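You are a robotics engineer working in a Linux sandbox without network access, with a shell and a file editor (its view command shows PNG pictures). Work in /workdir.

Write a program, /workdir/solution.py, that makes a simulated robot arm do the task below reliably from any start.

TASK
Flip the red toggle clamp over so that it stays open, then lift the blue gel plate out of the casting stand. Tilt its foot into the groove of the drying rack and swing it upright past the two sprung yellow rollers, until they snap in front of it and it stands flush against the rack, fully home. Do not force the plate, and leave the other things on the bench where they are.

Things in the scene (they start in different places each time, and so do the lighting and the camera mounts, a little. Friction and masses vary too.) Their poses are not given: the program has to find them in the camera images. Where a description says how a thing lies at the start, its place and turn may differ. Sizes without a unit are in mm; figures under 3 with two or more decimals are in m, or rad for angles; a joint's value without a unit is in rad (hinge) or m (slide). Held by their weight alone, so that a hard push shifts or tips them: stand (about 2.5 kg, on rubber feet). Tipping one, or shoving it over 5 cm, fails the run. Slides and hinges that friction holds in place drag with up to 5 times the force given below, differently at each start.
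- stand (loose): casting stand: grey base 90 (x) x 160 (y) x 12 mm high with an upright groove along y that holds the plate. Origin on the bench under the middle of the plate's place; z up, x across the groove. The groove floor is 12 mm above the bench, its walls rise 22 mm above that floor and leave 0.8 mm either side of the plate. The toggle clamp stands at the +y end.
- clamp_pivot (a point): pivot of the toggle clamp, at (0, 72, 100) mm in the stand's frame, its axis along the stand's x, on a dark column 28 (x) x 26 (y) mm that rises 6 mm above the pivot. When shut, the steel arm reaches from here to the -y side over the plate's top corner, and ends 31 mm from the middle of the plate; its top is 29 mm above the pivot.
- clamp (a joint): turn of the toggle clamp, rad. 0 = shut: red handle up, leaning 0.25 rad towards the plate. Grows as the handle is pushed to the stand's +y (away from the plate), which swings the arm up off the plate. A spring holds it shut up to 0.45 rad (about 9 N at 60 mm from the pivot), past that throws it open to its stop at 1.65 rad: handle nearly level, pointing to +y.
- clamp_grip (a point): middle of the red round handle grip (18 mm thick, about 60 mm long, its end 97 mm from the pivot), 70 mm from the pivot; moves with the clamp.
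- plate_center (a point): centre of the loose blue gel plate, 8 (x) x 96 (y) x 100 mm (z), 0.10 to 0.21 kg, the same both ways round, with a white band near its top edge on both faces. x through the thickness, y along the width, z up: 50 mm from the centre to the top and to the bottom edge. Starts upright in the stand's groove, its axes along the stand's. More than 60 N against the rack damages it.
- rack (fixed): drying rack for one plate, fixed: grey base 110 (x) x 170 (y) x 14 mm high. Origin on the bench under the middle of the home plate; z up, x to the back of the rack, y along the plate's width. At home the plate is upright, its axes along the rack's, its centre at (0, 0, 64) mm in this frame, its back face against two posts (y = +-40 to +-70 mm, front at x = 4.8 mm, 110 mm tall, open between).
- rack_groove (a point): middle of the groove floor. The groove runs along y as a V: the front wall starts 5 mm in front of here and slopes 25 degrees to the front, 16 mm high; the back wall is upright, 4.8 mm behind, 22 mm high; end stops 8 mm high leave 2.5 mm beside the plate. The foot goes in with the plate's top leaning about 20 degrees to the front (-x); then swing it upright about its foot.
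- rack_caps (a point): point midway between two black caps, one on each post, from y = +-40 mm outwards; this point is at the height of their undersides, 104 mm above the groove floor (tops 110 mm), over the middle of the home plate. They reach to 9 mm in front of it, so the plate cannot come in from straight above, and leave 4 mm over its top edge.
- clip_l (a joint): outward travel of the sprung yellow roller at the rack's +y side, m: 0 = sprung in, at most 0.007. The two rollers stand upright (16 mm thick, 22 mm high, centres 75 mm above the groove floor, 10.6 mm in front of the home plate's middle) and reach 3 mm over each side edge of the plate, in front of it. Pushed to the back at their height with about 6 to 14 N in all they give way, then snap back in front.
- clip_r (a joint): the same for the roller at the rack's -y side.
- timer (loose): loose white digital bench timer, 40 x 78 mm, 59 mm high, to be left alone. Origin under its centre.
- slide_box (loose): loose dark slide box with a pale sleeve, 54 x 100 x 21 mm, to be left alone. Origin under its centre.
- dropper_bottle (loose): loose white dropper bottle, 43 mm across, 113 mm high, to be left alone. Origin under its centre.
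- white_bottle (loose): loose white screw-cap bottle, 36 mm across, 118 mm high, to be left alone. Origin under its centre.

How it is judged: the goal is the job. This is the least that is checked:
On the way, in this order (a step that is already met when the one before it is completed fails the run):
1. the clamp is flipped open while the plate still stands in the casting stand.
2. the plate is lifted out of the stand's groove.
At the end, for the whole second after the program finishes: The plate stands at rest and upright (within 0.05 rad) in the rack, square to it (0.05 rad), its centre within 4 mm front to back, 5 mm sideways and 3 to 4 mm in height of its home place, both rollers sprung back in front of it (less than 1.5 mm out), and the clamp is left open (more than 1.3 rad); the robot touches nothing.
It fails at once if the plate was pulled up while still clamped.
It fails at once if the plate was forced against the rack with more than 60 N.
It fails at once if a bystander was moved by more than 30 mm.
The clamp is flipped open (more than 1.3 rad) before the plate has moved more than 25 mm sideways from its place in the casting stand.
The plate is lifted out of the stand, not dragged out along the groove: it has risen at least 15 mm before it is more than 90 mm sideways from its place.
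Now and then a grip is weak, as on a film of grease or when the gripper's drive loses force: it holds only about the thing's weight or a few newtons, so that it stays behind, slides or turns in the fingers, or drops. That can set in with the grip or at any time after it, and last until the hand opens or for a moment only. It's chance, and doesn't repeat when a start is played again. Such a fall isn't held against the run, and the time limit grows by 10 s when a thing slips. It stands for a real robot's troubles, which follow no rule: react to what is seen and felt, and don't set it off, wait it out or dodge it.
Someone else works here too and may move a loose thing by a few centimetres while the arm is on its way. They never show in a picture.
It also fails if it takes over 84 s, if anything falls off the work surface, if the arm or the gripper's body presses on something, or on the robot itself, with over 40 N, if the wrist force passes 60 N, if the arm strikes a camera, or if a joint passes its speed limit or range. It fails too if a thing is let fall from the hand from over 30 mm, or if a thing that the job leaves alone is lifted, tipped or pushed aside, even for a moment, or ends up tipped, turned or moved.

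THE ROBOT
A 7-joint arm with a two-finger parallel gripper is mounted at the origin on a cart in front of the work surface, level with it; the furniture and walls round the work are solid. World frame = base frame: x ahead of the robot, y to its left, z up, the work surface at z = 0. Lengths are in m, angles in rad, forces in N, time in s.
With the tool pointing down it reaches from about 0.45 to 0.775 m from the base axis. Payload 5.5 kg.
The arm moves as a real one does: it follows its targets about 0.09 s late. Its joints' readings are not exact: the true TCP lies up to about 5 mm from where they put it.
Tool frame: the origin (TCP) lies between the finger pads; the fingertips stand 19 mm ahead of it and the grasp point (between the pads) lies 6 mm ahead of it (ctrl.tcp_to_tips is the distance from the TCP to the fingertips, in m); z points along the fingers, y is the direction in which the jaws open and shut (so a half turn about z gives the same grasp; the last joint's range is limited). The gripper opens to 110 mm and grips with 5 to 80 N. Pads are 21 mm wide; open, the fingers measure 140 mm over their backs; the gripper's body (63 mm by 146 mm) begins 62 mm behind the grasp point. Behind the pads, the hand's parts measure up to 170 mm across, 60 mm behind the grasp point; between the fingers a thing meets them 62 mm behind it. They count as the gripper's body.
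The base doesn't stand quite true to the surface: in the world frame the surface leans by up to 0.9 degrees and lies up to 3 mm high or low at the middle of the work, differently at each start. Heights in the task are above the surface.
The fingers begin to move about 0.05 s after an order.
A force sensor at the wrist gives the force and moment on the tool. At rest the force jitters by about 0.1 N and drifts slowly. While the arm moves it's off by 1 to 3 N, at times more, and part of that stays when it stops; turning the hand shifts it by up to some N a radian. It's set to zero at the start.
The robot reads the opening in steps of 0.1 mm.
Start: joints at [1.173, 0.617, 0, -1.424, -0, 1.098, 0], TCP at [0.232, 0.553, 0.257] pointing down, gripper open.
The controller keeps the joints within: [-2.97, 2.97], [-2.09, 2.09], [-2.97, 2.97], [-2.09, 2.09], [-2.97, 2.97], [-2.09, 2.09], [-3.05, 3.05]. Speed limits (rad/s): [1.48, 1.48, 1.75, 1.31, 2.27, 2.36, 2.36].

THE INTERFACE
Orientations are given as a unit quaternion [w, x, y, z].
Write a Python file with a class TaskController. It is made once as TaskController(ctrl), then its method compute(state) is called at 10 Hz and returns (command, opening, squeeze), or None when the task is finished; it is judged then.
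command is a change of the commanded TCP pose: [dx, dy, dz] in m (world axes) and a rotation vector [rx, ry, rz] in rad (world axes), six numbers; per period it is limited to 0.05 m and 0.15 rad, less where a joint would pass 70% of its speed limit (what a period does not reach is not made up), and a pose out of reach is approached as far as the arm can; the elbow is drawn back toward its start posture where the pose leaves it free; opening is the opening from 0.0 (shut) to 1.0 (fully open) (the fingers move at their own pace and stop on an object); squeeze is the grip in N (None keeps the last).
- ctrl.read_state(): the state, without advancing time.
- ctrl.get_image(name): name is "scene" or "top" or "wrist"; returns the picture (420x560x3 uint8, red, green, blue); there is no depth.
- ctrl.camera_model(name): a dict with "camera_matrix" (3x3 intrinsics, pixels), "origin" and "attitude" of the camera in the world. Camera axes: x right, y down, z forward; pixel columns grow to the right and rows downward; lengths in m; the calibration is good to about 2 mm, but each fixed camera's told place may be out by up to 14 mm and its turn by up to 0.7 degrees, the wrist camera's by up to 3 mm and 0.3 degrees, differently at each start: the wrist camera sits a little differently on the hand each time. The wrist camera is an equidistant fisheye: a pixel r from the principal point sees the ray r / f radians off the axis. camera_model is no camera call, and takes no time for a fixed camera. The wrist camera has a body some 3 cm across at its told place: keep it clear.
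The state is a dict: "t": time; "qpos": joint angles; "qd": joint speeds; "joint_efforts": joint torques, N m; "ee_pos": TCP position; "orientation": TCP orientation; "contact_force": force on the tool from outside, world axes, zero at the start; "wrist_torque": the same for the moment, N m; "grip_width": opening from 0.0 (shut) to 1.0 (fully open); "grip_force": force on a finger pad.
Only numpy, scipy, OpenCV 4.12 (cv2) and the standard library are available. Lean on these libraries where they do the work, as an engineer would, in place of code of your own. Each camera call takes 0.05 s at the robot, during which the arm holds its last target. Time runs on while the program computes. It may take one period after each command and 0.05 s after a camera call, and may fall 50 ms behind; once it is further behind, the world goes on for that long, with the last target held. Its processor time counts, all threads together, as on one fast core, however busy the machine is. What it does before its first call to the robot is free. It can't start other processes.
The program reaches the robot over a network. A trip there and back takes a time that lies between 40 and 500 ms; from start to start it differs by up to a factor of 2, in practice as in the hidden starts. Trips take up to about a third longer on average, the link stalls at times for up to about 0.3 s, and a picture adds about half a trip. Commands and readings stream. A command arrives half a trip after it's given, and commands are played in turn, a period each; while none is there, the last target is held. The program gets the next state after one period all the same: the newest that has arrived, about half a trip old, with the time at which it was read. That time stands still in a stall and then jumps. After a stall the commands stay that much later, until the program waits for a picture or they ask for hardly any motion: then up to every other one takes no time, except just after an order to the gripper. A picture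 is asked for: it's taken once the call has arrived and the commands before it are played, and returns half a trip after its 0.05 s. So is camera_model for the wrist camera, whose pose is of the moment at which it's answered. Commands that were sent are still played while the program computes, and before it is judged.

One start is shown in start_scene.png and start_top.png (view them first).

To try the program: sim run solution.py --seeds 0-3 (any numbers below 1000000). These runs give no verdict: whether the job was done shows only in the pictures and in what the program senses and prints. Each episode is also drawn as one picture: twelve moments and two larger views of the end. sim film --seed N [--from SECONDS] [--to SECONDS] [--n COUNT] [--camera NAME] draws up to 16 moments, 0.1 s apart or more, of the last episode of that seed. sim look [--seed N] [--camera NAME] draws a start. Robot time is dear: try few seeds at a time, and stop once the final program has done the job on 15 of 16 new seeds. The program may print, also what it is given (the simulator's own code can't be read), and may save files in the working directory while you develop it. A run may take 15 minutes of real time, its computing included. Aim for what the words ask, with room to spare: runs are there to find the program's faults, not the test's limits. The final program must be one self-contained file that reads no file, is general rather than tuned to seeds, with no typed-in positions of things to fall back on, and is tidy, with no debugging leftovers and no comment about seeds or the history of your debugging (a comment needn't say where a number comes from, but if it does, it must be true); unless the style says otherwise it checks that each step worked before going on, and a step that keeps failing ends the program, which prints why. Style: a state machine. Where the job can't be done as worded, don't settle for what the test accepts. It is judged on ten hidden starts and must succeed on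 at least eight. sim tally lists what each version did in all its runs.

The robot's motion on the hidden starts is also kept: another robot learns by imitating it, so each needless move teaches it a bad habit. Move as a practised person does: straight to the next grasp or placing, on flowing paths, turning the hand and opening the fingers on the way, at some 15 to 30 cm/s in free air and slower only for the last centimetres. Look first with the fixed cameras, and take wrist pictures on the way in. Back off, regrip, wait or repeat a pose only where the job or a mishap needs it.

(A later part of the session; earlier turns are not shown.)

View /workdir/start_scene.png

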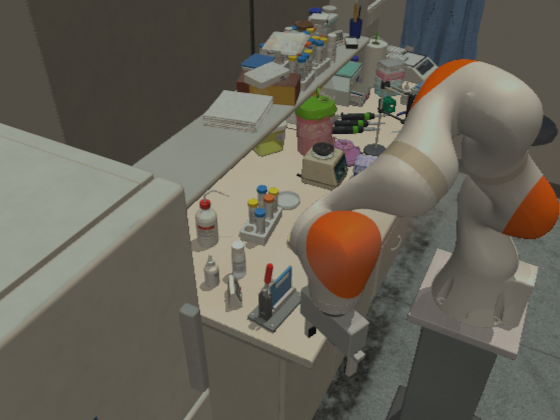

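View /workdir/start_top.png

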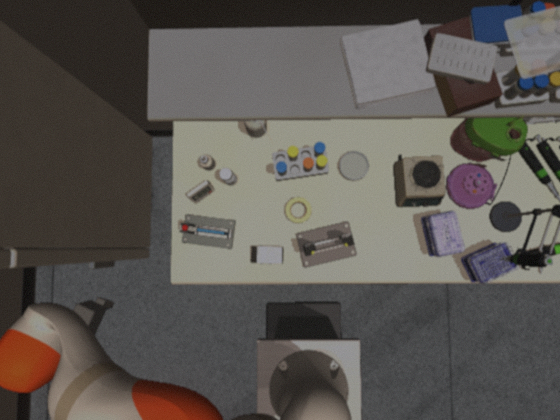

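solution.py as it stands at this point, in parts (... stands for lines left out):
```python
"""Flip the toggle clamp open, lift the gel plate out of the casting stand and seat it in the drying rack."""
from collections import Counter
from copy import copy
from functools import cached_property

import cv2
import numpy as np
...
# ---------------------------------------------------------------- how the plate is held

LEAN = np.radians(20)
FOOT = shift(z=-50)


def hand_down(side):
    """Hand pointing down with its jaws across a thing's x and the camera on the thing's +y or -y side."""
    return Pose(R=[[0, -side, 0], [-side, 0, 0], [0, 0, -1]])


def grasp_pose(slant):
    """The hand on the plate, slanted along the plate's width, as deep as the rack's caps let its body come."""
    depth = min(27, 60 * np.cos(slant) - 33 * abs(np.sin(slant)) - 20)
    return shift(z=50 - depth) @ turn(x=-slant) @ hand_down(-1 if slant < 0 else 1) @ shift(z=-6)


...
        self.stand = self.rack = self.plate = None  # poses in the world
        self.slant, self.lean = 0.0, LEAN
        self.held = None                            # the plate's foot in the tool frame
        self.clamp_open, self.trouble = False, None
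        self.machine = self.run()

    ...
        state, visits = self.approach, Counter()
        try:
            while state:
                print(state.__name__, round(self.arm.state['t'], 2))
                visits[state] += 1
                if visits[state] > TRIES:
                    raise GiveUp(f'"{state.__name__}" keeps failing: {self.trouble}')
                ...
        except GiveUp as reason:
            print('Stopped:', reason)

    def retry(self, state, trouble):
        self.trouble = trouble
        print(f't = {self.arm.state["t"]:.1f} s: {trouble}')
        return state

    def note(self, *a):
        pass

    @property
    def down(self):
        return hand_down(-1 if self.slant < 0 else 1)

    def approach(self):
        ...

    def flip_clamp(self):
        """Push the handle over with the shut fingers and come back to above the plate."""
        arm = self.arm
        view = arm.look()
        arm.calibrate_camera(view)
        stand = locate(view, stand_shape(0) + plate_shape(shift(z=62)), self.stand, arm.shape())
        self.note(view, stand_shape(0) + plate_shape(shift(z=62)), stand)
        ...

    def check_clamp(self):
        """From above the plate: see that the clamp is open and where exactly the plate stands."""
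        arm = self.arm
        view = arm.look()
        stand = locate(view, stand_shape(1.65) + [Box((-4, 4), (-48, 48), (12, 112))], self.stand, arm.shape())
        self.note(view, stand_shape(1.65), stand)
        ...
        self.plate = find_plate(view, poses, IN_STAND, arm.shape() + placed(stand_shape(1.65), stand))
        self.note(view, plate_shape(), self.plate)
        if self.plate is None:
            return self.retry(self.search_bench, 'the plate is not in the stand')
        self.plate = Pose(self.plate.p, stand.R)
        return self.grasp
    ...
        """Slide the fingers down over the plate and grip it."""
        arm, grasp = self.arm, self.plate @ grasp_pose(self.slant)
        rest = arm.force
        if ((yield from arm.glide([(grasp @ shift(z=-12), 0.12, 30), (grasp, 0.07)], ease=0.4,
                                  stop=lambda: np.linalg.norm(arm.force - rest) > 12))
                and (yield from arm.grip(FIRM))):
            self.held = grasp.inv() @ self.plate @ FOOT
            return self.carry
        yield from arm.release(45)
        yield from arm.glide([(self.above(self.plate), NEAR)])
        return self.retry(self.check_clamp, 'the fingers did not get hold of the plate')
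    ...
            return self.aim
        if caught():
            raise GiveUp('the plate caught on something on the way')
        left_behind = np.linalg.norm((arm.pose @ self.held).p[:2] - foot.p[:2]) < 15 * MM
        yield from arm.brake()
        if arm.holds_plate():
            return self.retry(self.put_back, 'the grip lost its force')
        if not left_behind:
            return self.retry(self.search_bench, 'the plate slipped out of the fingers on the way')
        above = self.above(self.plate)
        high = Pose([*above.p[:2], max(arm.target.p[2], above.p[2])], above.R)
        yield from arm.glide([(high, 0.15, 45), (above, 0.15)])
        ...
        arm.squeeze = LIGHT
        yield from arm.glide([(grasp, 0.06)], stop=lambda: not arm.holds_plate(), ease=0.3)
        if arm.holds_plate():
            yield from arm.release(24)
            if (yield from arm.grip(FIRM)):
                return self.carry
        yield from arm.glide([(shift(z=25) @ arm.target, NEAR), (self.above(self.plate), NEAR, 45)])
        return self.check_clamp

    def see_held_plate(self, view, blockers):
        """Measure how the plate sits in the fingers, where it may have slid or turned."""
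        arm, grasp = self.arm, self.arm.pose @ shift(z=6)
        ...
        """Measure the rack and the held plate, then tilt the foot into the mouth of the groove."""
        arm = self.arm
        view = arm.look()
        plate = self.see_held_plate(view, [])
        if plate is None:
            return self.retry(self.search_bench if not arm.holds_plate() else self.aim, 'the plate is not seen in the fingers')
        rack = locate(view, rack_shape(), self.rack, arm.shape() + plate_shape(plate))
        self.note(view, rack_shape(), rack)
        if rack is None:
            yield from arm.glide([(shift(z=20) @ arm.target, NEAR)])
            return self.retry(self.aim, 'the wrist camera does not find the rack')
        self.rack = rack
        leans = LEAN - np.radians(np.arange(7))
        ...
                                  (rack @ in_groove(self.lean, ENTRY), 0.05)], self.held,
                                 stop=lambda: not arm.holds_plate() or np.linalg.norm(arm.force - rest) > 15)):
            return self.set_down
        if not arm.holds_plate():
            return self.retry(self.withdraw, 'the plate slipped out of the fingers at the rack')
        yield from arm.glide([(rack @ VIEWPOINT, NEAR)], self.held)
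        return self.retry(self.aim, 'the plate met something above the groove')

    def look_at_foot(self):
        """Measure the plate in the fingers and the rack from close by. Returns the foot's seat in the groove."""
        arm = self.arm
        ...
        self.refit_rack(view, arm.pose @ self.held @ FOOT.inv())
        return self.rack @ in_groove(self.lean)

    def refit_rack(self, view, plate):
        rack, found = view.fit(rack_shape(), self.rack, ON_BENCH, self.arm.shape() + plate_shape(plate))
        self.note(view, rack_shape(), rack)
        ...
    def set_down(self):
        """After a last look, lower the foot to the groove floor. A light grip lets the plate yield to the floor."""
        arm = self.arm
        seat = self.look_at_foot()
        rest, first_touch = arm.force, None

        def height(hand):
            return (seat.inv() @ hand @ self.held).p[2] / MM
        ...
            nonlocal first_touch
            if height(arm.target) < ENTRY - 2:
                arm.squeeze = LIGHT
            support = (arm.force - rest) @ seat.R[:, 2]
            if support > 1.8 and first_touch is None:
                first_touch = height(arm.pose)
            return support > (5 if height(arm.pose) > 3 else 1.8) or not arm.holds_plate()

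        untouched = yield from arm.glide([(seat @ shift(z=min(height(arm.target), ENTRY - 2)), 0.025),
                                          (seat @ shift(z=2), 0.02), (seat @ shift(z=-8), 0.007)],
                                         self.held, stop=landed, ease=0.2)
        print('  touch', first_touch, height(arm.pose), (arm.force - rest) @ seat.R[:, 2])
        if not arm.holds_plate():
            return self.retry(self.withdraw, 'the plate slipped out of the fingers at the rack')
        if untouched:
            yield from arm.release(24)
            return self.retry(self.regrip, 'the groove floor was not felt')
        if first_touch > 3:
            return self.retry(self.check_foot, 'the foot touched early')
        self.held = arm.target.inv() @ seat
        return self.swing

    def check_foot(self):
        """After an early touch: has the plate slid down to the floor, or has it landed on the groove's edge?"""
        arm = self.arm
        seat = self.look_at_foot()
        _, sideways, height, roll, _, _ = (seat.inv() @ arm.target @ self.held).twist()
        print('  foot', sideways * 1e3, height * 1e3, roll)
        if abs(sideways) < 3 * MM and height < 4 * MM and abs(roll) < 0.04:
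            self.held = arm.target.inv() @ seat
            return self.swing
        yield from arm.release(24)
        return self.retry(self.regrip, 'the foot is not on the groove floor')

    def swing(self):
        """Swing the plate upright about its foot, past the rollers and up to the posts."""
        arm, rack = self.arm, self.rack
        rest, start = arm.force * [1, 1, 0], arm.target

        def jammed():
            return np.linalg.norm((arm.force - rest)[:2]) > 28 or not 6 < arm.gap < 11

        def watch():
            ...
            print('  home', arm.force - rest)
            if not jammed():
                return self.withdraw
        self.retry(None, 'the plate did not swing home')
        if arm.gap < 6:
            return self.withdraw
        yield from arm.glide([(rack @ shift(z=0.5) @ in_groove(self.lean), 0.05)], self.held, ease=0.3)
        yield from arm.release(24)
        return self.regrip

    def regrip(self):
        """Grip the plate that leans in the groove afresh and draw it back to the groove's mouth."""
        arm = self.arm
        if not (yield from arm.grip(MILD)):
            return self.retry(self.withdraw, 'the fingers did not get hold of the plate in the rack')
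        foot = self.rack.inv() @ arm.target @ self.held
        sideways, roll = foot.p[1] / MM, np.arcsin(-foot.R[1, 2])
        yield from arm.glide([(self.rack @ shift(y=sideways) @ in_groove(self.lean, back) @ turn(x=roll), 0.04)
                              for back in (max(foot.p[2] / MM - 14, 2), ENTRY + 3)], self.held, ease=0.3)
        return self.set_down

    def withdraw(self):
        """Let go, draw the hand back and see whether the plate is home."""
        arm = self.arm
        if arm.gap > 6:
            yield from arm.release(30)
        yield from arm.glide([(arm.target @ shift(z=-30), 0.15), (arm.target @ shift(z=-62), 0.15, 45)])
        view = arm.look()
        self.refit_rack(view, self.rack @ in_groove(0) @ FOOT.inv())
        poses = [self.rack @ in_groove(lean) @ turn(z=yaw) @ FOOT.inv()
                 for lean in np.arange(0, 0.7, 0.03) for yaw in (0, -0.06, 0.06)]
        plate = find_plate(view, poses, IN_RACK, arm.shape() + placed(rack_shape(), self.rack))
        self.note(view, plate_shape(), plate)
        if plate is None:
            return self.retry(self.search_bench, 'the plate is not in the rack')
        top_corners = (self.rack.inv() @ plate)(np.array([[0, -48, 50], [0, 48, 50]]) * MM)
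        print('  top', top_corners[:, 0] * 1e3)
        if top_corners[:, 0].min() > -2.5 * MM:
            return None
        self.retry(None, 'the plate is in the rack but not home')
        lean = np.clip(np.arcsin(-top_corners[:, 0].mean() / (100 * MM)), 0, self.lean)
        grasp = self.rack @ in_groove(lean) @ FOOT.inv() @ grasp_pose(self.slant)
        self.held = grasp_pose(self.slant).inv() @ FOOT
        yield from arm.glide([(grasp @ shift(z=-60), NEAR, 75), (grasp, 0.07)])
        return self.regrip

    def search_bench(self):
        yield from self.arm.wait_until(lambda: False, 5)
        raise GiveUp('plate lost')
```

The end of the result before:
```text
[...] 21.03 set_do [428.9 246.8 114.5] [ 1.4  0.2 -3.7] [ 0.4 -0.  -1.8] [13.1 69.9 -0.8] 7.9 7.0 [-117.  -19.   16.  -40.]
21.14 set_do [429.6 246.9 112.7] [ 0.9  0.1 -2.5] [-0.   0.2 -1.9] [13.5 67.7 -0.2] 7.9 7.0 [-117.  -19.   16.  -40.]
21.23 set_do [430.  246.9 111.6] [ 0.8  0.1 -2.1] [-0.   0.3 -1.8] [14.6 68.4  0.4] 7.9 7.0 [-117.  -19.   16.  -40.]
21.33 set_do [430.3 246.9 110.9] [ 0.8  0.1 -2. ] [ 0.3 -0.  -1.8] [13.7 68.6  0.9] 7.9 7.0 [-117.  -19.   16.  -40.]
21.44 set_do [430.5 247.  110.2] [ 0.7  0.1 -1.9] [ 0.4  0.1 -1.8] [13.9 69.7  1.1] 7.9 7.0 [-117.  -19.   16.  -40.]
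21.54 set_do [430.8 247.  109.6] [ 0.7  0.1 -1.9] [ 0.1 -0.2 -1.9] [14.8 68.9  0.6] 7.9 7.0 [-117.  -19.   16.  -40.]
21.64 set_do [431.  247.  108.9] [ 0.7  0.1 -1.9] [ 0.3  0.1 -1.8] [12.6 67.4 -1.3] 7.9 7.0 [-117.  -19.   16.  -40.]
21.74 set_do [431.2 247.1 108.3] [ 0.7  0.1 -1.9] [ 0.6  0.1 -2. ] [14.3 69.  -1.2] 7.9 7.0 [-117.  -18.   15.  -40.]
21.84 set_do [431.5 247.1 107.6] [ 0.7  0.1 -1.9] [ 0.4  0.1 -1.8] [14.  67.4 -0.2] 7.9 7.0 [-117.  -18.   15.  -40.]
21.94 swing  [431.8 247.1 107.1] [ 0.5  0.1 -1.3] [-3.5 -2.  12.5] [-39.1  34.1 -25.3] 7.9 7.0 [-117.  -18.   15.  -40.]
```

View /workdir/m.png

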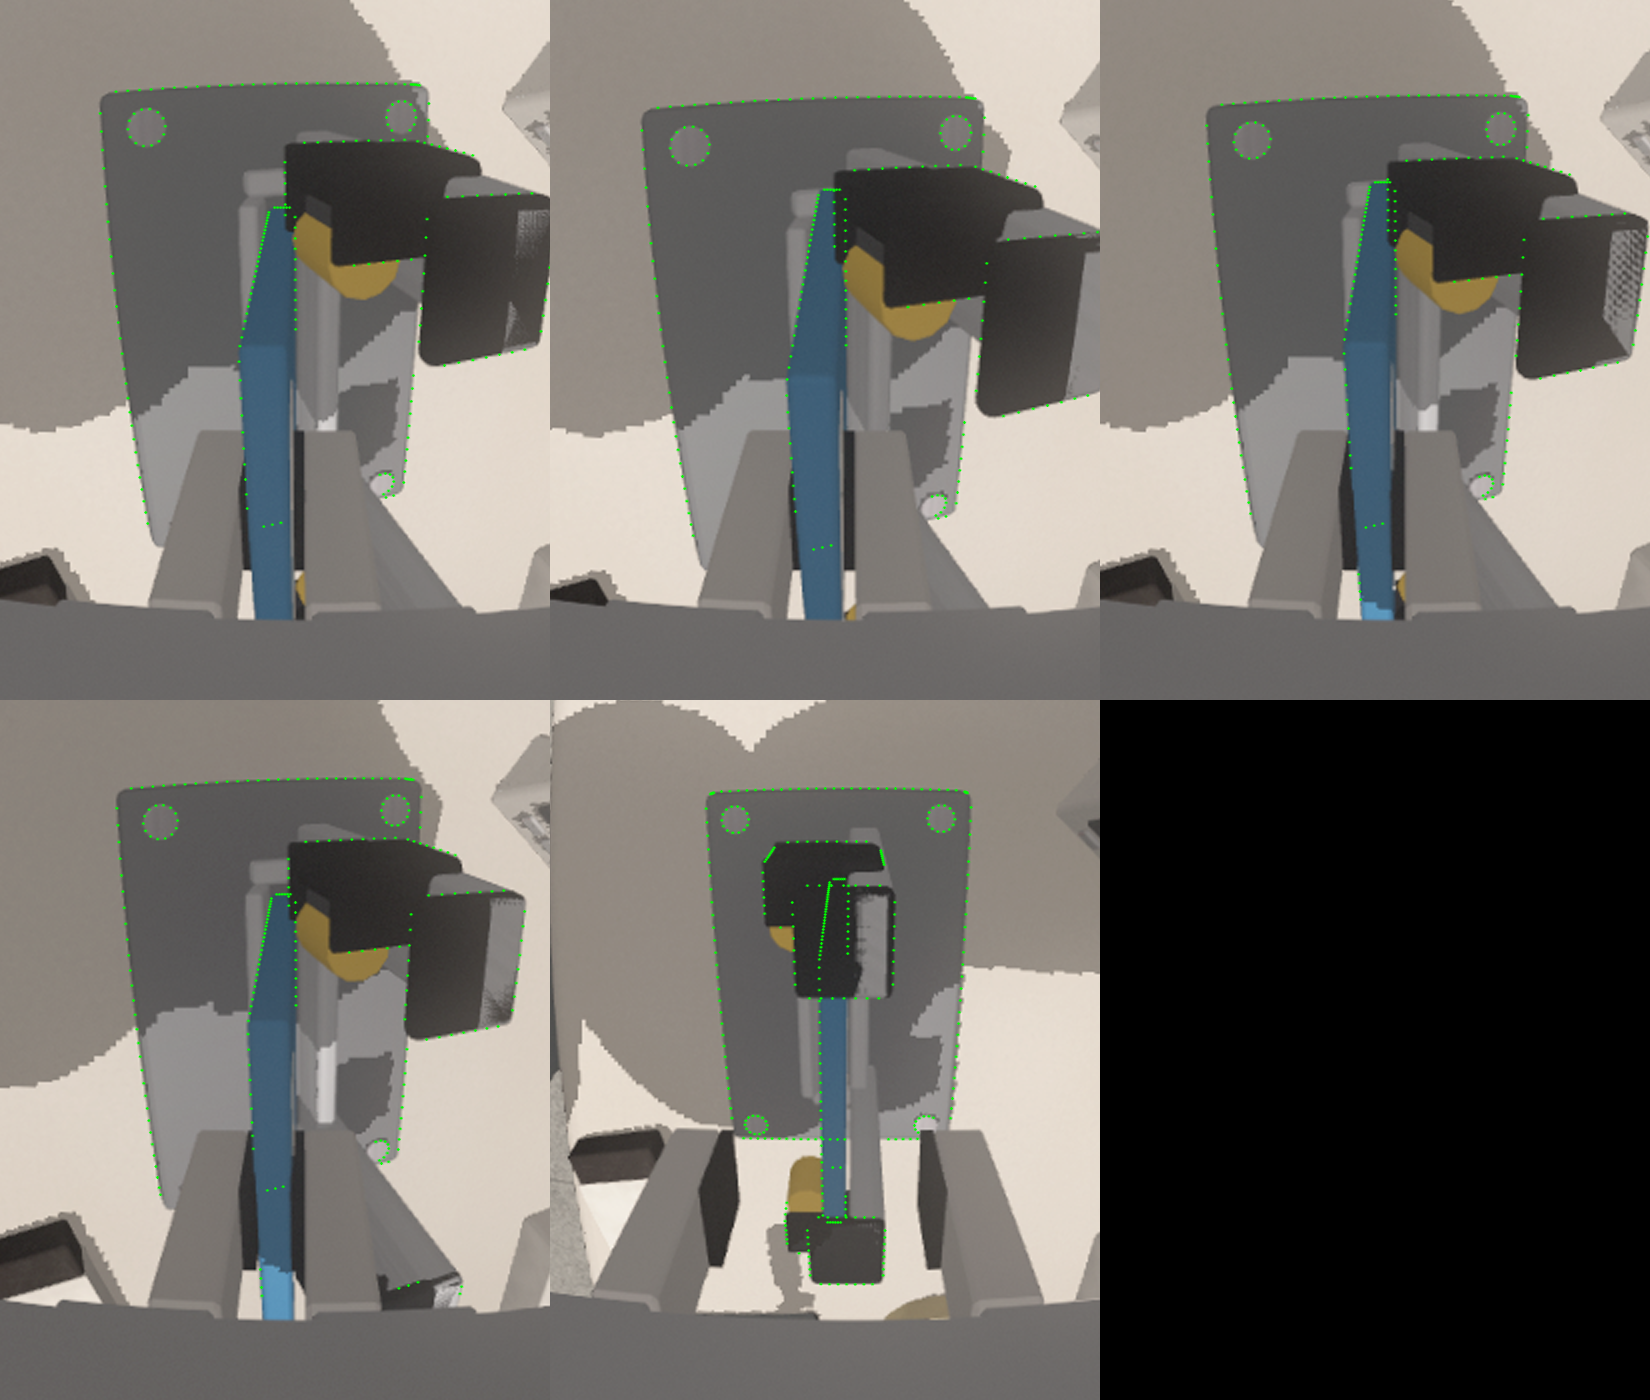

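```bash
cd /workdir; cp solution.py dev/with_prints.py; python3 - <<'E'
import re
s=open('solution.py').read()
def rep(a,b):
    global s
    assert a in s,a
    s=s.replace(a,b)
def between(a,b,new):
    global s
    i=s.index(a); j=s.index(b,i) if b else len(s); s=s[:i]+new+s[j:]
s=re.sub(r"\n +self\.note\(.*","",s); s=re.sub(r"\n +print\('  .*","",s)
rep("                print(state.__name__, round(self.arm.state['t'], 2))\n","")
rep("    def note(self, *a):\n        pass\n\n","")
between('    def retry(','    @property\n    def down','''    def report(self, trouble):
        self.trouble = trouble
        print(f't = {self.arm.state["t"]:.1f} s: {trouble}')

    def retry(self, state, trouble):
        self.report(trouble)
        return state

''')
s=s.replace("self.retry(None, ","self.report(")
rep("return self.retry(self.search_bench, 'the plate is not in the stand')","raise GiveUp('the plate is not in the stand, and a fallen plate cannot be picked up')")
rep("return self.retry(self.search_bench, 'the plate is not in the rack')","raise GiveUp('the plate is not in the rack, and a fallen plate cannot be picked up')")
between("    def search_bench",None,""); s=s.rstrip()+"\n"
between("        left_behind = ","        above = self.above",'''        weak = lifted() < 50 and arm.holds_plate()
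        left_behind = np.linalg.norm((arm.pose @ self.held).p[:2] - foot.p[:2]) < 15 * MM
        yield from arm.brake()
        if weak:
            return self.retry(self.put_back, 'the grip lost its force')
        if not left_behind:
            raise GiveUp(DROPPED)
''')
rep("""        if plate is None:
            return self.retry(self.search_bench if not arm.holds_plate() else self.aim, 'the plate is not seen in the fingers')
        rack = locate(view, rack_shape(), self.rack, arm.shape() + plate_shape(plate))
        if rack is None:
            yield from arm.glide([(shift(z=20) @ arm.target, NEAR)])
            return self.retry(self.aim, 'the wrist camera does not find the rack')
""","""        rack = locate(view, rack_shape(), self.rack, arm.shape() + plate_shape(self.held_plate))
        if rack is None or not seen:
            yield from arm.glide([(shift(z=20) @ arm.target, NEAR)])
            return self.retry(self.aim, 'the wrist camera does not find both the rack and the held plate')
""")
rep("        plate = self.see_held_plate(view, [])\n","        if not arm.holds_plate():\n            raise GiveUp(DROPPED)\n        seen = self.see_held_plate(view, [])\n")
rep("TRIES = 5\n","TRIES = 5\nDROPPED = 'the plate slipped out of the fingers on the way, and a fallen plate cannot be picked up'\n")
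between("    def see_held_plate","    def aim",'''    @property
    def held_plate(self):
        return self.arm.pose @ self.held @ FOOT.inv()

    def see_held_plate(self, view, blockers):
        """Measure how the plate sits in the fingers, where it may have slid or turned. Returns whether it was seen."""
        arm, plate = self.arm, self.held_plate
        pinch = Pose(plate.inv()((arm.pose @ PINCH).p))
        slips = [(0, 0)] + [(z, a) for z in range(-36, 13, 4) for a in np.arange(-6, 7) * 0.04]
        seen = find_plate(view, [plate @ pinch @ turn(x=a) @ pinch.inv() @ shift(z=z) for z, a in slips],
                          IN_HAND, arm.shape()[:1] + blockers)
        if seen is None:
            return False
        _, y, z, roll, _, _ = (plate.inv() @ seen).twist()  # the pads fix the other three
        self.held = arm.pose.inv() @ plate @ Pose([0, y, z]) @ turn(x=roll) @ FOOT
        return True

''')
rep("hand_down(-1 if slant < 0 else 1) @ shift(z=-6)","hand_down(slant) @ PINCH.inv()")
rep("return hand_down(-1 if self.slant < 0 else 1)","return hand_down(self.slant)")
rep('''def hand_down(side):
    """Hand pointing down with its jaws across a thing's x and the camera on the thing's +y or -y side."""
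''','''def hand_down(slant):
    """Hand pointing down, jaws across a thing's x, with the camera on the side to which the hand will slant."""
    side = -1 if slant < 0 else 1
''')
rep("FOOT = shift(z=-50)\n","FOOT = shift(z=-50)  # the middle of the plate's bottom edge, in its own frame\nPINCH = shift(z=6)   # the middle of the pads, in the tool frame\n")
between("    def look_at_foot","    def refit_rack",'''    @property
    def seat(self):
        """Where the leaning plate's foot rests on the groove floor."""
        return self.rack @ in_groove(self.lean)

    def look_at_foot(self):
        """Measure the held plate and the rack from close by.

        Returns the foot's height over its seat in mm, and whether it is in line with the gap between the end stops.
        """
        view = self.arm.look()
        self.see_held_plate(view, placed(rack_shape(), self.rack))
        self.refit_rack(view, self.held_plate)
        _, sideways, height, roll, _, _ = (self.seat.inv() @ self.arm.pose @ self.held).twist()
        return height / MM, abs(sideways) < 3 * MM and abs(roll) < 0.04

''')
rep('''        seat = self.look_at_foot()
        rest, first_touch = arm.force, None
''','''        start, in_line = self.look_at_foot()
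        if not arm.holds_plate():
            return self.retry(self.withdraw, 'the plate slipped out of the fingers at the rack')
        if start < ENTRY - 4 and not in_line:
            return self.retry(self.regrip, 'the plate has slid down onto the edge of the groove')
        seat, rest, first_touch = self.seat, arm.force, None
''')
rep("min(height(arm.target), ENTRY - 2)","min(start, ENTRY - 2)")
rep("(seat @ shift(z=2), 0.02)","(seat @ shift(z=min(start, 2)), 0.02)")
rep("            yield from arm.release(24)\n            return self.retry(self.regrip, 'the groove","            return self.retry(self.regrip, 'the groove")
rep("        self.held = arm.target.inv() @ seat\n        return self.swing\n\n    def check_foot","        return self.swing\n\n    def check_foot")
between('        arm = self.arm\n        seat = self.look_at_foot()\n        _, side',"    def swing",'''        yield from self.arm.wait_until(self.arm.has_arrived, 3)
        height, in_line = self.look_at_foot()
        if in_line and height < 4:
            return self.swing
        return self.retry(self.regrip, 'the foot is not on the groove floor')

''')
rep("        rest, start = arm.force * [1, 1, 0], arm.target\n","        rest, start = self.rest, arm.target\n        self.held = start.inv() @ self.seat  # the floor has pushed the plate a little way up in the fingers\n")
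rep("        seat, rest, first_touch = self.seat, arm.force, None\n","        seat, first_touch, self.rest = self.seat, None, arm.force\n")
rep("support = (arm.force - rest) @ seat.R","support = (arm.force - self.rest) @ seat.R")
rep("        rest, start = self.rest, arm.target\n","        start = arm.target\n"); rep("np.linalg.norm((arm.force - rest)[:2]) > 28","np.linalg.norm((arm.force - self.rest)[:2]) > 26")
rep("        self.clamp_open, self.trouble","        self.rest = np.zeros(3)                     # the wrist force with the plate hanging free over the groove\n        self.clamp_open, self.trouble")
rep("        yield from arm.release(24)\n        return self.regrip\n","        return self.regrip\n")
between("    def regrip","    def withdraw",'''    def regrip(self):
        """Grip the plate that leans in the groove afresh, at full depth, and draw it back to the groove's mouth."""
        arm = self.arm
        yield from arm.release(max(arm.gap_order, 24))
        foot = arm.target @ self.held
        lost = ((self.held.inv() @ PINCH).p - (FOOT.inv() @ grasp_pose(self.slant) @ PINCH).p)[2]
        if lost > 4 * MM:
            yield from arm.glide([(foot @ Pose([0, 0, -lost]), 0.05)], self.held, ease=0.3)
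            self.held = arm.target.inv() @ foot
        if not (yield from arm.grip(MILD)):
            return self.retry(self.withdraw, 'the fingers did not get hold of the plate in the rack')
        foot = self.rack.inv() @ foot
        sideways, height, roll = foot.p[1] / MM, foot.p[2] / MM - 14, np.arcsin(-foot.R[1, 2])
        yield from arm.glide([(self.rack @ shift(y=sideways) @ in_groove(self.lean, back) @ turn(x=roll), 0.04)
                              for back in (max(height, 2), ENTRY + 3)], self.held, ease=0.3)
        return self.set_down

''')
rep("[(arm.target @ shift(z=-30), 0.15), (arm.target @ shift(z=-62), 0.15, 45)]","[(arm.target @ shift(z=-62), 0.15, 30)]")
rep("(grasp @ shift(z=-12), 0.12, 30)","(grasp @ shift(z=-12), 0.12)")
rep("0.18, 45)","0.18, 40)"); s=s.replace(", 45)",", 40)") if False else s
rep("0.15, 45)","0.15, 40)"); rep("NEAR, 45)","NEAR, 40)"); rep("release(45)","release(40)")
rep('''"""Flip the toggle clamp open, lift the gel plate out of the casting stand and seat it in the drying rack."""''','''"""Flip the toggle clamp open, lift the gel plate out of the casting stand and seat it in the drying rack.

The top camera gives rough places. The wrist camera then fits outline models of the stand, the rack and the
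plate. Poses are in m and rad; shapes and shifts are written in mm.
"""''')
open('solution.py','w').write(s)
E
cat solution.py; awk 'length>120{print FILENAME": "FNR}' solution.py
```

```text
"""Flip the toggle clamp open, lift the gel plate out of the casting stand and seat it in the drying rack.

The top camera gives rough places. The wrist camera then fits outline models of the stand, the rack and the
plate. Poses are in m and rad; shapes and shifts are written in mm.
"""
from collections import Counter
from copy import copy
from functools import cached_property

import cv2
import numpy as np
from scipy.ndimage import convolve1d, map_coordinates
from scipy.optimize import least_squares
from scipy.spatial.transform import Rotation, Slerp

cv2.setNumThreads(1)
MM = 1e-3


# ---------------------------------------------------------------- geometry

class Pose:
    """Rigid transform: `a @ b` composes two poses, `a(points)` maps points."""

    def __init__(self, p=(0.0, 0.0, 0.0), R=np.eye(3)):
        self.p, self.R = np.array(p, float), np.array(R, float)

    @classmethod
    def from_quat(cls, p, wxyz):
        return cls(p, Rotation.from_quat(wxyz, scalar_first=True).as_matrix())

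    @classmethod
    def from_twist(cls, v):
        return cls(v[:3], cv2.Rodrigues(np.array(v[3:], float))[0])

    def twist(self):
        return np.r_[self.p, Rotation.from_matrix(self.R).as_rotvec()]

    def inv(self):
        return Pose(-self.p @ self.R, self.R.T)

    def __matmul__(self, other):
        return Pose(self(other.p), self.R @ other.R)

    def __call__(self, points):
        return np.asarray(points) @ self.R.T + self.p


def shift(x=0.0, y=0.0, z=0.0):
    """Translation given in mm."""
    return Pose(np.array([x, y, z]) * MM)


def turn(x=0.0, y=0.0, z=0.0):
    return Pose.from_twist([0, 0, 0, x, y, z])


def unit(v):
    return v / np.maximum(np.linalg.norm(v, axis=-1, keepdims=True), 1e-12)


# ---------------------------------------------------------------- shapes of the things (sizes in mm)

class Box:
    """Box with rounded edges. `look` names the picture channel in which it stands out; None only hides things."""

    def __init__(self, xs, ys, zs, look=None, radius=0.0, weight=1.0, frame=Pose()):
        lo, hi = np.sort(np.array([xs, ys, zs], float), axis=1).T * MM
        self.pose = frame @ Pose((lo + hi) / 2)
        self.half, self.radius, self.look, self.weight = (hi - lo) / 2, radius * MM, look, weight

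    def outline(self, eye):
        """Points on the silhouette seen from `eye`, with the tangent and the outward normal at each."""
        eye, core = self.pose.inv()(eye), np.maximum(self.half - self.radius, 0)
        corners, tangents = [np.empty((0, 3))], [np.empty((0, 3))]
        for a, b, c in ((0, 1, 2), (1, 2, 0), (2, 0, 1)):
            count = int(np.clip(core[a] / (1.5 * MM), 6, 28))
            for sb, sc in ((1, 1), (1, -1), (-1, 1), (-1, -1)):
                if core[a] > 2 * MM and (sb * eye[b] > core[b]) != (sc * eye[c] > core[c]):
                    edge = np.empty((count, 3))
                    edge[:, a], edge[:, b], edge[:, c] = (2 * np.arange(count) + 1) / count - 1, sb, sc
                    corners.append(edge)
                    tangents.append(np.eye(3)[[a] * count])
        corners, tangents = np.vstack(corners), np.vstack(tangents)
        normals = unit(np.cross(corners * core - eye, tangents))
        normals *= np.sign(np.sum(normals * corners, 1))[:, None]
        return self.pose(corners * core + self.radius * normals), tangents @ self.pose.R.T, normals @ self.pose.R.T

    def moved(self, pose):
        box = copy(self)
        box.pose = pose @ self.pose
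        return box

    def skeleton(self):
        """Points along all the edges."""
        grid = np.stack(np.meshgrid(*[np.linspace(-1, 1, 5)] * 3), -1).reshape(-1, 3)
        return self.pose(grid[np.sum(np.abs(grid) == 1, 1) >= 2] * self.half)

    def hides(self, eye, points, margin):
        """Whether the box, grown by `margin`, lies between the eye and each point."""
        to_box = self.pose.inv()
        eye = to_box(eye)
        ray = to_box(points) - eye + 1e-12
        a, b = (-self.half - margin - eye) / ray, (self.half + margin - eye) / ray
        near, far = np.minimum(a, b).max(1), np.maximum(a, b).min(1)
        return (near < far) & (near < 1) & (far > 0)


class Screw:
    """Bright round screw head on a base."""
    look, weight = 'bright', 1.5

    def __init__(self, x, y, z, radius):
        angles = np.arange(14) * 2 * np.pi / 14
        self.normals = np.c_[np.cos(angles), np.sin(angles), 0 * angles]
        self.points = (np.array([x, y, z]) + radius * self.normals) * MM

    def outline(self, eye):
        return self.points, np.cross(self.normals, [0, 0, 1]), self.normals

    def hides(self, eye, points, margin):
        return np.zeros(len(points), bool)


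BASE_PARTS = 5  # the shapes of the stand and the rack begin with the base and its four screws


def base_shape(width, length, height, mid_y, screw_x, screw_y, screw_radius):
    x, y = width / 2, length / 2
    screws = [Screw(sx * screw_x, mid_y + sy * screw_y, height + 1.6, screw_radius)
              for sx in (-1, 1) for sy in (-1, 1)]
    return [Box((-x, x), (mid_y - y, mid_y + y), (0, height), 'dark', 3.4, 0.3)] + screws


def plate_shape(frame=Pose()):
    """The plate, and a box round its white band, behind which the blue outline is not to be trusted."""
    return [Box((-3.9, 3.9), (-48, 48), (-50, 50), 'blue', 1.2, frame=frame),
            Box((-9, 9), (-38, 38), (24, 43), frame=frame)]


def clamp_frame(angle):
    return shift(0, 72, 100) @ turn(x=-angle)


def handle_frame(angle):
    return clamp_frame(angle - 0.25)


def stand_shape(clamp_angle):
    return base_shape(90, 160, 12, 17.4, 34, 68, 4.5) + [
        Box((-14, 14), (59, 85), (12, 106), 'dark', 2, 0.7),
        Box((-12, 12), (-58, 54), (12, 36)),
        Box((-9, 9), (-43, 9), (0, 33), frame=clamp_frame(clamp_angle)),
        Box((-9, 9), (-9, 9), (37, 97), 'red', 9, frame=handle_frame(clamp_angle))]


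def rack_shape():
    parts = base_shape(110, 170, 14, 0, 42, 74, 5.6) + [Box((-18, -11), (-54, 54), (14, 31)), Box((4.8, 12), (-54, 54), (14, 36))]
    for s in (-1, 1):
        parts += [Box((4.8, 16.8), (40 * s, 70 * s), (14, 123)),
                  Box((-9, 16.8), (40 * s, 70 * s), (118, 124), 'dark', 2.2),
                  Box((-19, 15), (53.6 * s, 74 * s), (73, 105), 'dark', 3, 0.5),
                  Box((-18.6, -2.6), (45 * s, 61 * s), (78, 100))]
    return parts


def pad_shape(gap):
    """The finger pads in the tool frame, `gap` mm apart."""
    return [Box((-10.5, 10.5), (s * gap / 2, s * (gap / 2 + 3)), (-7, 19), 'dark') for s in (-1, 1)]


def hand_shape(gap, tool=Pose()):
    """What of the hand blocks the wrist camera's view."""
    return [Box((-33, 60), (-90, 90), (-110, -65), frame=tool)] + [
        Box((-12, 12), (s * gap / 2, s * (gap / 2 + 17)), (-66, 20), frame=tool) for s in (-1, 1)]


# ---------------------------------------------------------------- vision

# How far a fit may move a thing from its first guess, along (m) and about (rad) its own axes.
ON_BENCH = np.array([5 * MM, 5 * MM, 5 * MM, 0.01, 0.01, 0.05])
IN_STAND = np.array([0.7 * MM, 0.2 * MM, 0.2 * MM, 0.001, 0.005, 0.005])
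IN_HAND = np.array([0.5 * MM, 2 * MM, 4 * MM, 0.03, 0.006, 0.006])
IN_RACK = np.array([3 * MM, 1.5 * MM, 0.5 * MM, 0.005, 0.05, 0.05])


def edge_directions(log_picture, blur):
    """Gradient field in which every clear edge counts the same, faint or strong."""
    slope = np.dstack([cv2.Sobel(log_picture, cv2.CV_32F, 1, 0), cv2.Sobel(log_picture, cv2.CV_32F, 0, 1)])
    return cv2.GaussianBlur(slope / (cv2.magnitude(*cv2.split(slope))[..., None] + 0.25), (0, 0), blur)


class View:
    """A picture with its camera. Each look is a channel: a brightness or a colour difference."""

    def __init__(self, image, matrix, camera, fisheye):
        self.image, self.camera, self.fisheye = image, camera, fisheye
        self.focal, self.centre = matrix[0, 0], matrix[:2, 2]
        r, g, b = cv2.split(cv2.GaussianBlur(image.astype(np.float32), (0, 0), 0.6))
        grey = (r + g + b) / 3 + 12
        self.channels = {'bright': grey, 'dark': -grey, 'blue': b - r, 'red': r - g, 'yellow': g - b}

    def project(self, points):
        c = (points - self.camera.p) @ self.camera.R
        if self.fisheye:
            off_axis = np.hypot(c[..., 0], c[..., 1]) + 1e-12
            scale = np.arctan2(off_axis, c[..., 2]) / off_axis
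        else:
            scale = 1 / c[..., 2]
        return self.centre + self.focal * c[..., :2] * scale[..., None]

    def sample(self, look, pixels):
        return map_coordinates(self.channels[look], [pixels[..., 1], pixels[..., 0]], order=1, mode='nearest')

    def contains(self, pixels, border=3):
        return np.all((pixels > border) & (pixels < np.array(self.image.shape[1::-1]) - 1 - border), axis=-1)

    def outline(self, shape, pose, blockers):
        """What can be seen of a shape's outline: points (in its frame), outward pixel directions, looks, weights."""
        eye = pose.inv()(self.camera.p)
        drawn = [(i, *part.outline(eye)) for i, part in enumerate(shape) if part.look]
        owner = np.concatenate([np.full(len(d[1]), d[0]) for d in drawn])
        points, tangents, normals = (np.vstack([d[k] for d in drawn]) for k in (1, 2, 3))
        pixels = self.project(pose(points))
        along, out = (self.project(pose(points + 0.1 * MM * v)) - pixels for v in (tangents, normals))
        across = unit(along)[:, ::-1] * [1, -1]
        across *= np.sign(np.sum(across * out, 1))[:, None]
        seen = self.contains(pixels)
        for i, part in enumerate(shape):
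            seen &= (owner == i) | ~part.hides(eye, points + 1.5 * MM * normals, 0.5 * MM)
        for part in blockers:
            seen &= ~part.hides(self.camera.p, pose(points), 0.5 * MM)
        parts = [shape[i] for i in owner[seen]]
        return points[seen], across[seen], np.array([p.look for p in parts]), np.array([p.weight for p in parts])

    def find_edges(self, looks, pixels, across, reach):
        """Offset along `across`, within `reach` pixels, at which each look falls off, and how clearly it does."""
        steps = np.arange(-reach - 1.0, reach + 1.1, 0.5)
        lines = pixels[:, None] + across[:, None] * steps[:, None]
        profile = np.zeros(lines.shape[:2])
        for look in set(looks):
            profile[looks == look] = self.sample(look, lines[looks == look])
        profile /= self.sample('bright', lines).mean(1, keepdims=True)
        fall = profile[:, :-2] - profile[:, 2:]
        steps, mid = steps[2:-2], fall[:, 1:-1]
        peak = (mid >= fall[:, :-2]) & (mid > fall[:, 2:]) & (mid > 0.025)
        merit = peak * np.sqrt(np.clip(mid, 0, 0.4)) * np.exp(-(steps / reach) ** 2)
        k, rows = merit.argmax(1), np.arange(len(pixels))
        a, b, c = fall[rows, k], fall[rows, k + 1], fall[rows, k + 2]
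        offset = steps[k] + 0.25 * (c - a) / np.maximum(2 * b - a - c, 1e-6)
        return offset, peak[rows, k] * np.clip(b / 0.08, 0, 1)

    def fit(self, shape, guess, spread, blockers=(), reaches=(6, 4, 2.5, 2), prior=None):
        """Move a shape onto the picture's edges.

        `spread` is how far it may plausibly be from `prior` along and about its own axes.
        Returns the pose and the share of its outline that was found there.
        """
        prior = prior or guess
        x, found = (prior.inv() @ guess).twist() / spread, 0.0
        for reach in reaches:
            pose = prior @ Pose.from_twist(x * spread)
            points, across, looks, weights = self.outline(shape, pose, blockers)
            if len(points) < 12:
                return pose, 0.0
            pixels = self.project(pose(points))
            offset, clarity = self.find_edges(looks, pixels, across, reach)
            target = pixels + across * offset[:, None]

            def misses(x):
                moved = (prior @ Pose.from_twist(x * spread))(points)
                return np.sum((self.project(moved) - target) * across, 1)

            def residuals(x):
                miss, soft = misses(x), reach / 4
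                cauchy = np.sign(miss) * soft * np.sqrt(np.log1p((miss / soft) ** 2))
                return np.r_[cauchy * np.sqrt(weights * clarity), x]

            x = least_squares(residuals, x, method='lm', ftol=1e-3, max_nfev=60).x
            found = np.average((np.abs(misses(x)) < 0.8) & (clarity > 0), weights=weights)
        return prior @ Pose.from_twist(x * spread), found

    @cached_property
    def slope(self):
        return edge_directions(cv2.log(self.channels['bright']), 2.0)

    def match_nearby(self, shape, pose, blockers):
        """Of a grid of poses round `pose`, the one whose outline lies best on the picture's bright-dark edges."""
        points, across, looks, weights = self.outline(shape, pose, blockers)
        sign = weights * ((looks == 'dark') * 1.0 - (looks == 'bright'))
        if np.count_nonzero(sign) < 24:
            return pose
        points, across = points[sign != 0][::2], (across * sign[:, None])[sign != 0][::2]
        steps = np.eye(6)[[0, 1, 2, 5]] * np.array([2 * MM, 2 * MM, 3 * MM, 0.025])[:, None]
        grid = np.mgrid[-4:5, -4:5, -3:4, -3:4].reshape(4, -1).T
        pixels = self.project(pose(points))
        shifts = np.array([self.project((pose @ Pose.from_twist(s))(points)) - pixels for s in steps])
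        maps = pixels.astype(np.float32) + np.einsum('gs,spk->gpk', grid.astype(np.float32), shifts.astype(np.float32))
        scores = np.einsum('gpk,pk->g', cv2.remap(self.slope, maps, None, cv2.INTER_NEAREST), across)
        return pose @ Pose.from_twist(grid[scores.argmax()] @ steps)

    def search_base(self, shape, middle, reach, yaws, cell):
        """Likely poses of a thing's base, best first, from a bird's-eye map of the bench round `middle`."""
        base = shape[0]
        height = base.pose.p[2] + base.half[2] - 2 * MM
        k = int(np.hypot(*base.half[:2]) / cell) + 3
        nx, ny = (np.asarray(reach) / cell).astype(int) + k
        xs, ys = middle[0] + cell * np.arange(-nx, nx + 1), middle[1] + cell * np.arange(-ny, ny + 1)
        grid = np.stack(np.broadcast_arrays(xs[None], ys[:, None], middle[2] + height), -1)
        ground = cv2.remap(cv2.log(self.channels['bright']), self.project(grid).astype(np.float32), None,
                           cv2.INTER_LINEAR, borderMode=cv2.BORDER_REPLICATE)
        slope = edge_directions(ground, 1.0)
        hx, hy = base.half[:2]
        u = np.linspace(-1, 1, 60)[:, None]
        rim = np.vstack([np.c_[s * hx + 0 * u, hy * u] for s in (-1, 1)] + [np.c_[hx * u, s * hy + 0 * u] for s in (-1, 1)])
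        outward = np.repeat([[-1, 0], [1, 0], [0, -1], [0, 1]], len(u), axis=0)
        scores = []
        for yaw in yaws:
            R = turn(z=yaw).R[:2, :2]
            template = np.zeros((2 * k + 1, 2 * k + 1, 2), np.float32)
            cols, rows = np.rint(rim @ R.T / cell + k).astype(int).T
            np.add.at(template, (rows, cols), outward @ R.T / len(rim))
            scores.append(cv2.matchTemplate(slope, template, cv2.TM_CCORR))
< truncated lines 324-656 >
...al.p[:2]), 0.5) / np.hypot(*p[:2]))  # bow out round the robot's base
            legs.append((Pose(p, start.R) @ turn(*u * swing), FAST))
        yield from self.arm.glide(legs)
        return self.flip_clamp

    def flip_clamp(self):
        """Push the handle over with the shut fingers and come back to above the plate."""
        arm = self.arm
        view = arm.look()
        arm.calibrate_camera(view)
        stand = locate(view, stand_shape(0) + plate_shape(shift(z=62)), self.stand, arm.shape())
        if stand is None:
            yield from arm.glide([(shift(z=25) @ arm.target, NEAR)])
            return self.retry(self.flip_clamp, 'the wrist camera does not find the stand')
        self.stand, rest, resisted = stand, arm.force, False
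        if clamp_is_open(view, stand):
            yield from arm.glide([(self.above(stand @ shift(z=62)), 0.15, 40)])
            return self.check_clamp

        def went_wrong():
            nonlocal resisted
            force, y = (arm.force - rest) @ stand.R, stand.inv()(arm.pose.p)[1]
            resisted |= y > 25 * MM and force[1] < -2.5
            return np.linalg.norm(force) > 28 or (y > 70 * MM and not resisted)

        if (yield from arm.glide([(stand @ shift(0, 8, 191) @ self.down, 0.15, 0),
                                  (stand @ shift(0, 93, 191) @ self.down, 0.08),
                                  (stand @ shift(0, 50, 191) @ self.down, 0.18, 40),
                                  (self.above(stand @ shift(z=62)), 0.18)], stop=went_wrong)):
            return self.check_clamp
        yield from self.rise_over_stand()
        return self.retry(self.flip_clamp, 'the handle did not give way as it should')

    def rise_over_stand(self):
        over = self.stand @ shift(0, 5, 240) @ self.down
        up = Pose([*self.arm.target.p[:2], over.p[2]], self.arm.target.R)
        yield from self.arm.glide([(up, 0.15), (over, 0.15, FULL_GAP)])

    def above(self, plate):
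        return plate @ grasp_pose(self.slant) @ shift(z=-60)

    def check_clamp(self):
        """From above the plate: see that the clamp is open and where exactly the plate stands."""
        arm = self.arm
        view = arm.look()
        stand = locate(view, stand_shape(1.65) + [Box((-4, 4), (-48, 48), (12, 112))], self.stand, arm.shape())
        if stand is None:
            yield from arm.glide([(shift(z=15) @ arm.target, NEAR)])
            return self.retry(self.check_clamp, 'the wrist camera does not find the stand')
        if not (self.clamp_open or clamp_is_open(view, stand)):
            yield from self.rise_over_stand()
            return self.retry(self.flip_clamp, 'the clamp is not seen open')
        self.stand, self.clamp_open = stand, True
        poses = [stand @ shift(z=12) @ turn(y=lean) @ FOOT.inv() for lean in (0, -0.035, 0.035, -0.07, 0.07)]
        self.plate = find_plate(view, poses, IN_STAND, arm.shape() + placed(stand_shape(1.65), stand))
        if self.plate is None:
            raise GiveUp('the plate is not in the stand, and a fallen plate cannot be picked up')
        self.plate = Pose(self.plate.p, stand.R)
        return self.grasp

    def grasp(self):
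        """Slide the fingers down over the plate and grip it."""
        arm, grasp = self.arm, self.plate @ grasp_pose(self.slant)
        rest = arm.force
        if ((yield from arm.glide([(grasp @ shift(z=-12), 0.12), (grasp, 0.07)], ease=0.4,
                                  stop=lambda: np.linalg.norm(arm.force - rest) > 12))
                and (yield from arm.grip(FIRM))):
            self.held = grasp.inv() @ self.plate @ FOOT
            return self.carry
        yield from arm.release(40)
        yield from arm.glide([(self.above(self.plate), NEAR)])
        return self.retry(self.check_clamp, 'the fingers did not get hold of the plate')

    def carry(self):
        """Lift the plate straight out and carry it over the clamp and the posts to the front of the rack."""
        arm, rack = self.arm, self.rack
        foot, over = arm.target @ self.held, rack @ shift(-48, 0, 168)
        way = over.p - foot.p
        past_clamp = way @ self.stand.R[:, 1] > 0
        crest = foot @ shift(z=168) if past_clamp else Pose(foot.p + way * [0.3, 0.3, 1], foot.R)
        rest = arm.force

        def lifted():
            return np.linalg.norm((arm.target @ self.held).p - foot.p) / MM

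        def caught():
            return np.linalg.norm(arm.force - rest) > 25

        if (yield from arm.glide([(foot @ shift(z=25), NEAR), (foot @ shift(z=80), FAST), (crest, FAST), (over, FAST),
                                  (rack @ VIEWPOINT, 0.2)], self.held,
                                 stop=lambda: caught() or not (arm.holds_firmly() if lifted() < 45 else arm.holds_plate()))):
            return self.aim
        if caught():
            raise GiveUp('the plate caught on something on the way')
        weak = lifted() < 50 and arm.holds_plate()
        left_behind = np.linalg.norm((arm.pose @ self.held).p[:2] - foot.p[:2]) < 15 * MM
        yield from arm.brake()
        if weak:
            return self.retry(self.put_back, 'the grip lost its force')
        if not left_behind:
            raise GiveUp(DROPPED)
        above = self.above(self.plate)
        high = Pose([*above.p[:2], max(arm.target.p[2], above.p[2])], above.R)
        yield from arm.glide([(high, 0.15, 40), (above, 0.15)])
        return self.retry(self.check_clamp, 'the plate slipped out of the fingers over the stand')

    def put_back(self):
        """Lower the weakly held plate into the stand again and take a fresh grip."""
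        arm, grasp = self.arm, self.plate @ grasp_pose(self.slant)
        arm.squeeze = LIGHT
        yield from arm.glide([(grasp, 0.06)], stop=lambda: not arm.holds_plate(), ease=0.3)
        if arm.holds_plate():
            yield from arm.release(24)
            if (yield from arm.grip(FIRM)):
                return self.carry
        yield from arm.glide([(shift(z=25) @ arm.target, NEAR), (self.above(self.plate), NEAR, 40)])
        return self.check_clamp

    @property
    def held_plate(self):
        return self.arm.pose @ self.held @ FOOT.inv()

    def see_held_plate(self, view, blockers):
        """Measure how the plate sits in the fingers, where it may have slid or turned. Returns whether it was seen."""
        arm, plate = self.arm, self.held_plate
        pinch = Pose(plate.inv()((arm.pose @ PINCH).p))
        slips = [(0, 0)] + [(z, a) for z in range(-36, 13, 4) for a in np.arange(-6, 7) * 0.04]
        seen = find_plate(view, [plate @ pinch @ turn(x=a) @ pinch.inv() @ shift(z=z) for z, a in slips],
                          IN_HAND, arm.shape()[:1] + blockers)
        if seen is None:
            return False
        _, y, z, roll, _, _ = (plate.inv() @ seen).twist()  # the pads fix the other three
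        self.held = arm.pose.inv() @ plate @ Pose([0, y, z]) @ turn(x=roll) @ FOOT
        return True

    def aim(self):
        """Measure the rack and the held plate, then tilt the foot into the mouth of the groove."""
        arm = self.arm
        view = arm.look()
        if not arm.holds_plate():
            raise GiveUp(DROPPED)
        seen = self.see_held_plate(view, [])
        rack = locate(view, rack_shape(), self.rack, arm.shape() + plate_shape(self.held_plate))
        if rack is None or not seen:
            yield from arm.glide([(shift(z=20) @ arm.target, NEAR)])
            return self.retry(self.aim, 'the wrist camera does not find both the rack and the held plate')
        self.rack = rack
        leans = LEAN - np.radians(np.arange(7))
        self.lean = max(leans, key=lambda a: min(elbow_room(rack @ in_groove(a, 25) @ self.held.inv()), 0))
        rest = arm.force
        if (yield from arm.glide([(rack @ shift(x=-4) @ in_groove(self.lean, 30), NEAR),
                                  (rack @ in_groove(self.lean, ENTRY), 0.05)], self.held,
                                 stop=lambda: not arm.holds_plate() or np.linalg.norm(arm.force - rest) > 15)):
            return self.set_down
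        if not arm.holds_plate():
            return self.retry(self.withdraw, 'the plate slipped out of the fingers at the rack')
        yield from arm.glide([(rack @ VIEWPOINT, NEAR)], self.held)
        return self.retry(self.aim, 'the plate met something above the groove')

    @property
    def seat(self):
        """Where the leaning plate's foot rests on the groove floor."""
        return self.rack @ in_groove(self.lean)

    def look_at_foot(self):
        """Measure the held plate and the rack from close by.

        Returns the foot's height over its seat in mm, and whether it is in line with the gap between the end stops.
        """
        view = self.arm.look()
        self.see_held_plate(view, placed(rack_shape(), self.rack))
        self.refit_rack(view, self.held_plate)
        _, sideways, height, roll, _, _ = (self.seat.inv() @ self.arm.pose @ self.held).twist()
        return height / MM, abs(sideways) < 3 * MM and abs(roll) < 0.04

    def refit_rack(self, view, plate):
        rack, found = view.fit(rack_shape(), self.rack, ON_BENCH, self.arm.shape() + plate_shape(plate))
        if found > 0.55:
            self.rack = rack

    def set_down(self):
        """After a last look, lower the foot to the groove floor. A light grip lets the plate yield to the floor."""
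        arm = self.arm
        start, in_line = self.look_at_foot()
        if not arm.holds_plate():
            return self.retry(self.withdraw, 'the plate slipped out of the fingers at the rack')
        if start < ENTRY - 4 and not in_line:
            return self.retry(self.regrip, 'the plate has slid down onto the edge of the groove')
        seat, first_touch, self.rest = self.seat, None, arm.force

        def height(hand):
            return (seat.inv() @ hand @ self.held).p[2] / MM

        def landed():
            nonlocal first_touch
            if height(arm.target) < ENTRY - 2:
                arm.squeeze = LIGHT
            support = (arm.force - self.rest) @ seat.R[:, 2]
            if support > 1.8 and first_touch is None:
                first_touch = height(arm.pose)
            return support > (5 if height(arm.pose) > 3 else 1.8) or not arm.holds_plate()

        untouched = yield from arm.glide([(seat @ shift(z=min(start, ENTRY - 2)), 0.025),
                                          (seat @ shift(z=min(start, 2)), 0.02), (seat @ shift(z=-8), 0.007)],
                                         self.held, stop=landed, ease=0.2)
        if not arm.holds_plate():
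            return self.retry(self.withdraw, 'the plate slipped out of the fingers at the rack')
        if untouched:
            return self.retry(self.regrip, 'the groove floor was not felt')
        if first_touch > 3:
            return self.retry(self.check_foot, 'the foot touched early')
        return self.swing

    def check_foot(self):
        """After an early touch: has the plate slid down to the floor, or has it landed on the groove's edge?"""
        yield from self.arm.wait_until(self.arm.has_arrived, 3)
        height, in_line = self.look_at_foot()
        if in_line and height < 4:
            return self.swing
        return self.retry(self.regrip, 'the foot is not on the groove floor')

    def swing(self):
        """Swing the plate upright about its foot, past the rollers and up to the posts."""
        arm, rack = self.arm, self.rack
        start = arm.target
        self.held = start.inv() @ self.seat  # the floor has pushed the plate a little way up in the fingers

        def jammed():
            return np.linalg.norm((arm.force - self.rest)[:2]) > 26 or not 6 < arm.gap < 11

        def watch():
            if np.linalg.norm(arm.target.p - start.p) > 5 * MM:  # by now the foot no longer presses on the floor
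                arm.squeeze = MILD
            return jammed()

        if (yield from arm.glide([(rack @ shift(z=1.2) @ in_groove(self.lean - 0.02), 0.03),
                                  (rack @ shift(z=1.6) @ in_groove(0.05), 0.05),
                                  (rack @ shift(0.6, 0, 1.6) @ in_groove(0), 0.02)], self.held, stop=watch, ease=0.3)):
            yield from arm.wait_until(arm.has_arrived, 5)
            if not jammed():
                return self.withdraw
        self.report('the plate did not swing home')
        if arm.gap < 6:
            return self.withdraw
        yield from arm.glide([(rack @ shift(z=0.5) @ in_groove(self.lean), 0.05)], self.held, ease=0.3)
        return self.regrip

    def regrip(self):
        """Grip the plate that leans in the groove afresh, at full depth, and draw it back to the groove's mouth."""
        arm = self.arm
        yield from arm.release(max(arm.gap_order, 24))
        foot = arm.target @ self.held
        lost = ((self.held.inv() @ PINCH).p - (FOOT.inv() @ grasp_pose(self.slant) @ PINCH).p)[2]
        if lost > 4 * MM:
            yield from arm.glide([(foot @ Pose([0, 0, -lost]), 0.05)], self.held, ease=0.3)
            self.held = arm.target.inv() @ foot
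        if not (yield from arm.grip(MILD)):
            return self.retry(self.withdraw, 'the fingers did not get hold of the plate in the rack')
        foot = self.rack.inv() @ foot
        sideways, height, roll = foot.p[1] / MM, foot.p[2] / MM - 14, np.arcsin(-foot.R[1, 2])
        yield from arm.glide([(self.rack @ shift(y=sideways) @ in_groove(self.lean, back) @ turn(x=roll), 0.04)
                              for back in (max(height, 2), ENTRY + 3)], self.held, ease=0.3)
        return self.set_down

    def withdraw(self):
        """Let go, draw the hand back and see whether the plate is home."""
        arm = self.arm
        if arm.gap > 6:
            yield from arm.release(30)
        yield from arm.glide([(arm.target @ shift(z=-62), 0.15, 30)])
        view = arm.look()
        self.refit_rack(view, self.rack @ in_groove(0) @ FOOT.inv())
        poses = [self.rack @ in_groove(lean) @ turn(z=yaw) @ FOOT.inv()
                 for lean in np.arange(0, 0.7, 0.03) for yaw in (0, -0.06, 0.06)]
        plate = find_plate(view, poses, IN_RACK, arm.shape() + placed(rack_shape(), self.rack))
        if plate is None:
            raise GiveUp('the plate is not in the rack, and a fallen plate cannot be picked up')
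        top_corners = (self.rack.inv() @ plate)(np.array([[0, -48, 50], [0, 48, 50]]) * MM)
        if top_corners[:, 0].min() > -2.5 * MM:
            return None
        self.report('the plate is in the rack but not home')
        lean = np.clip(np.arcsin(-top_corners[:, 0].mean() / (100 * MM)), 0, self.lean)
        grasp = self.rack @ in_groove(lean) @ FOOT.inv() @ grasp_pose(self.slant)
        self.held = grasp_pose(self.slant).inv() @ FOOT
        yield from arm.glide([(grasp @ shift(z=-60), NEAR, 75), (grasp, 0.07)])
        return self.regrip
solution.py: 158
solution.py: 315
solution.py: 395
solution.py: 746
```

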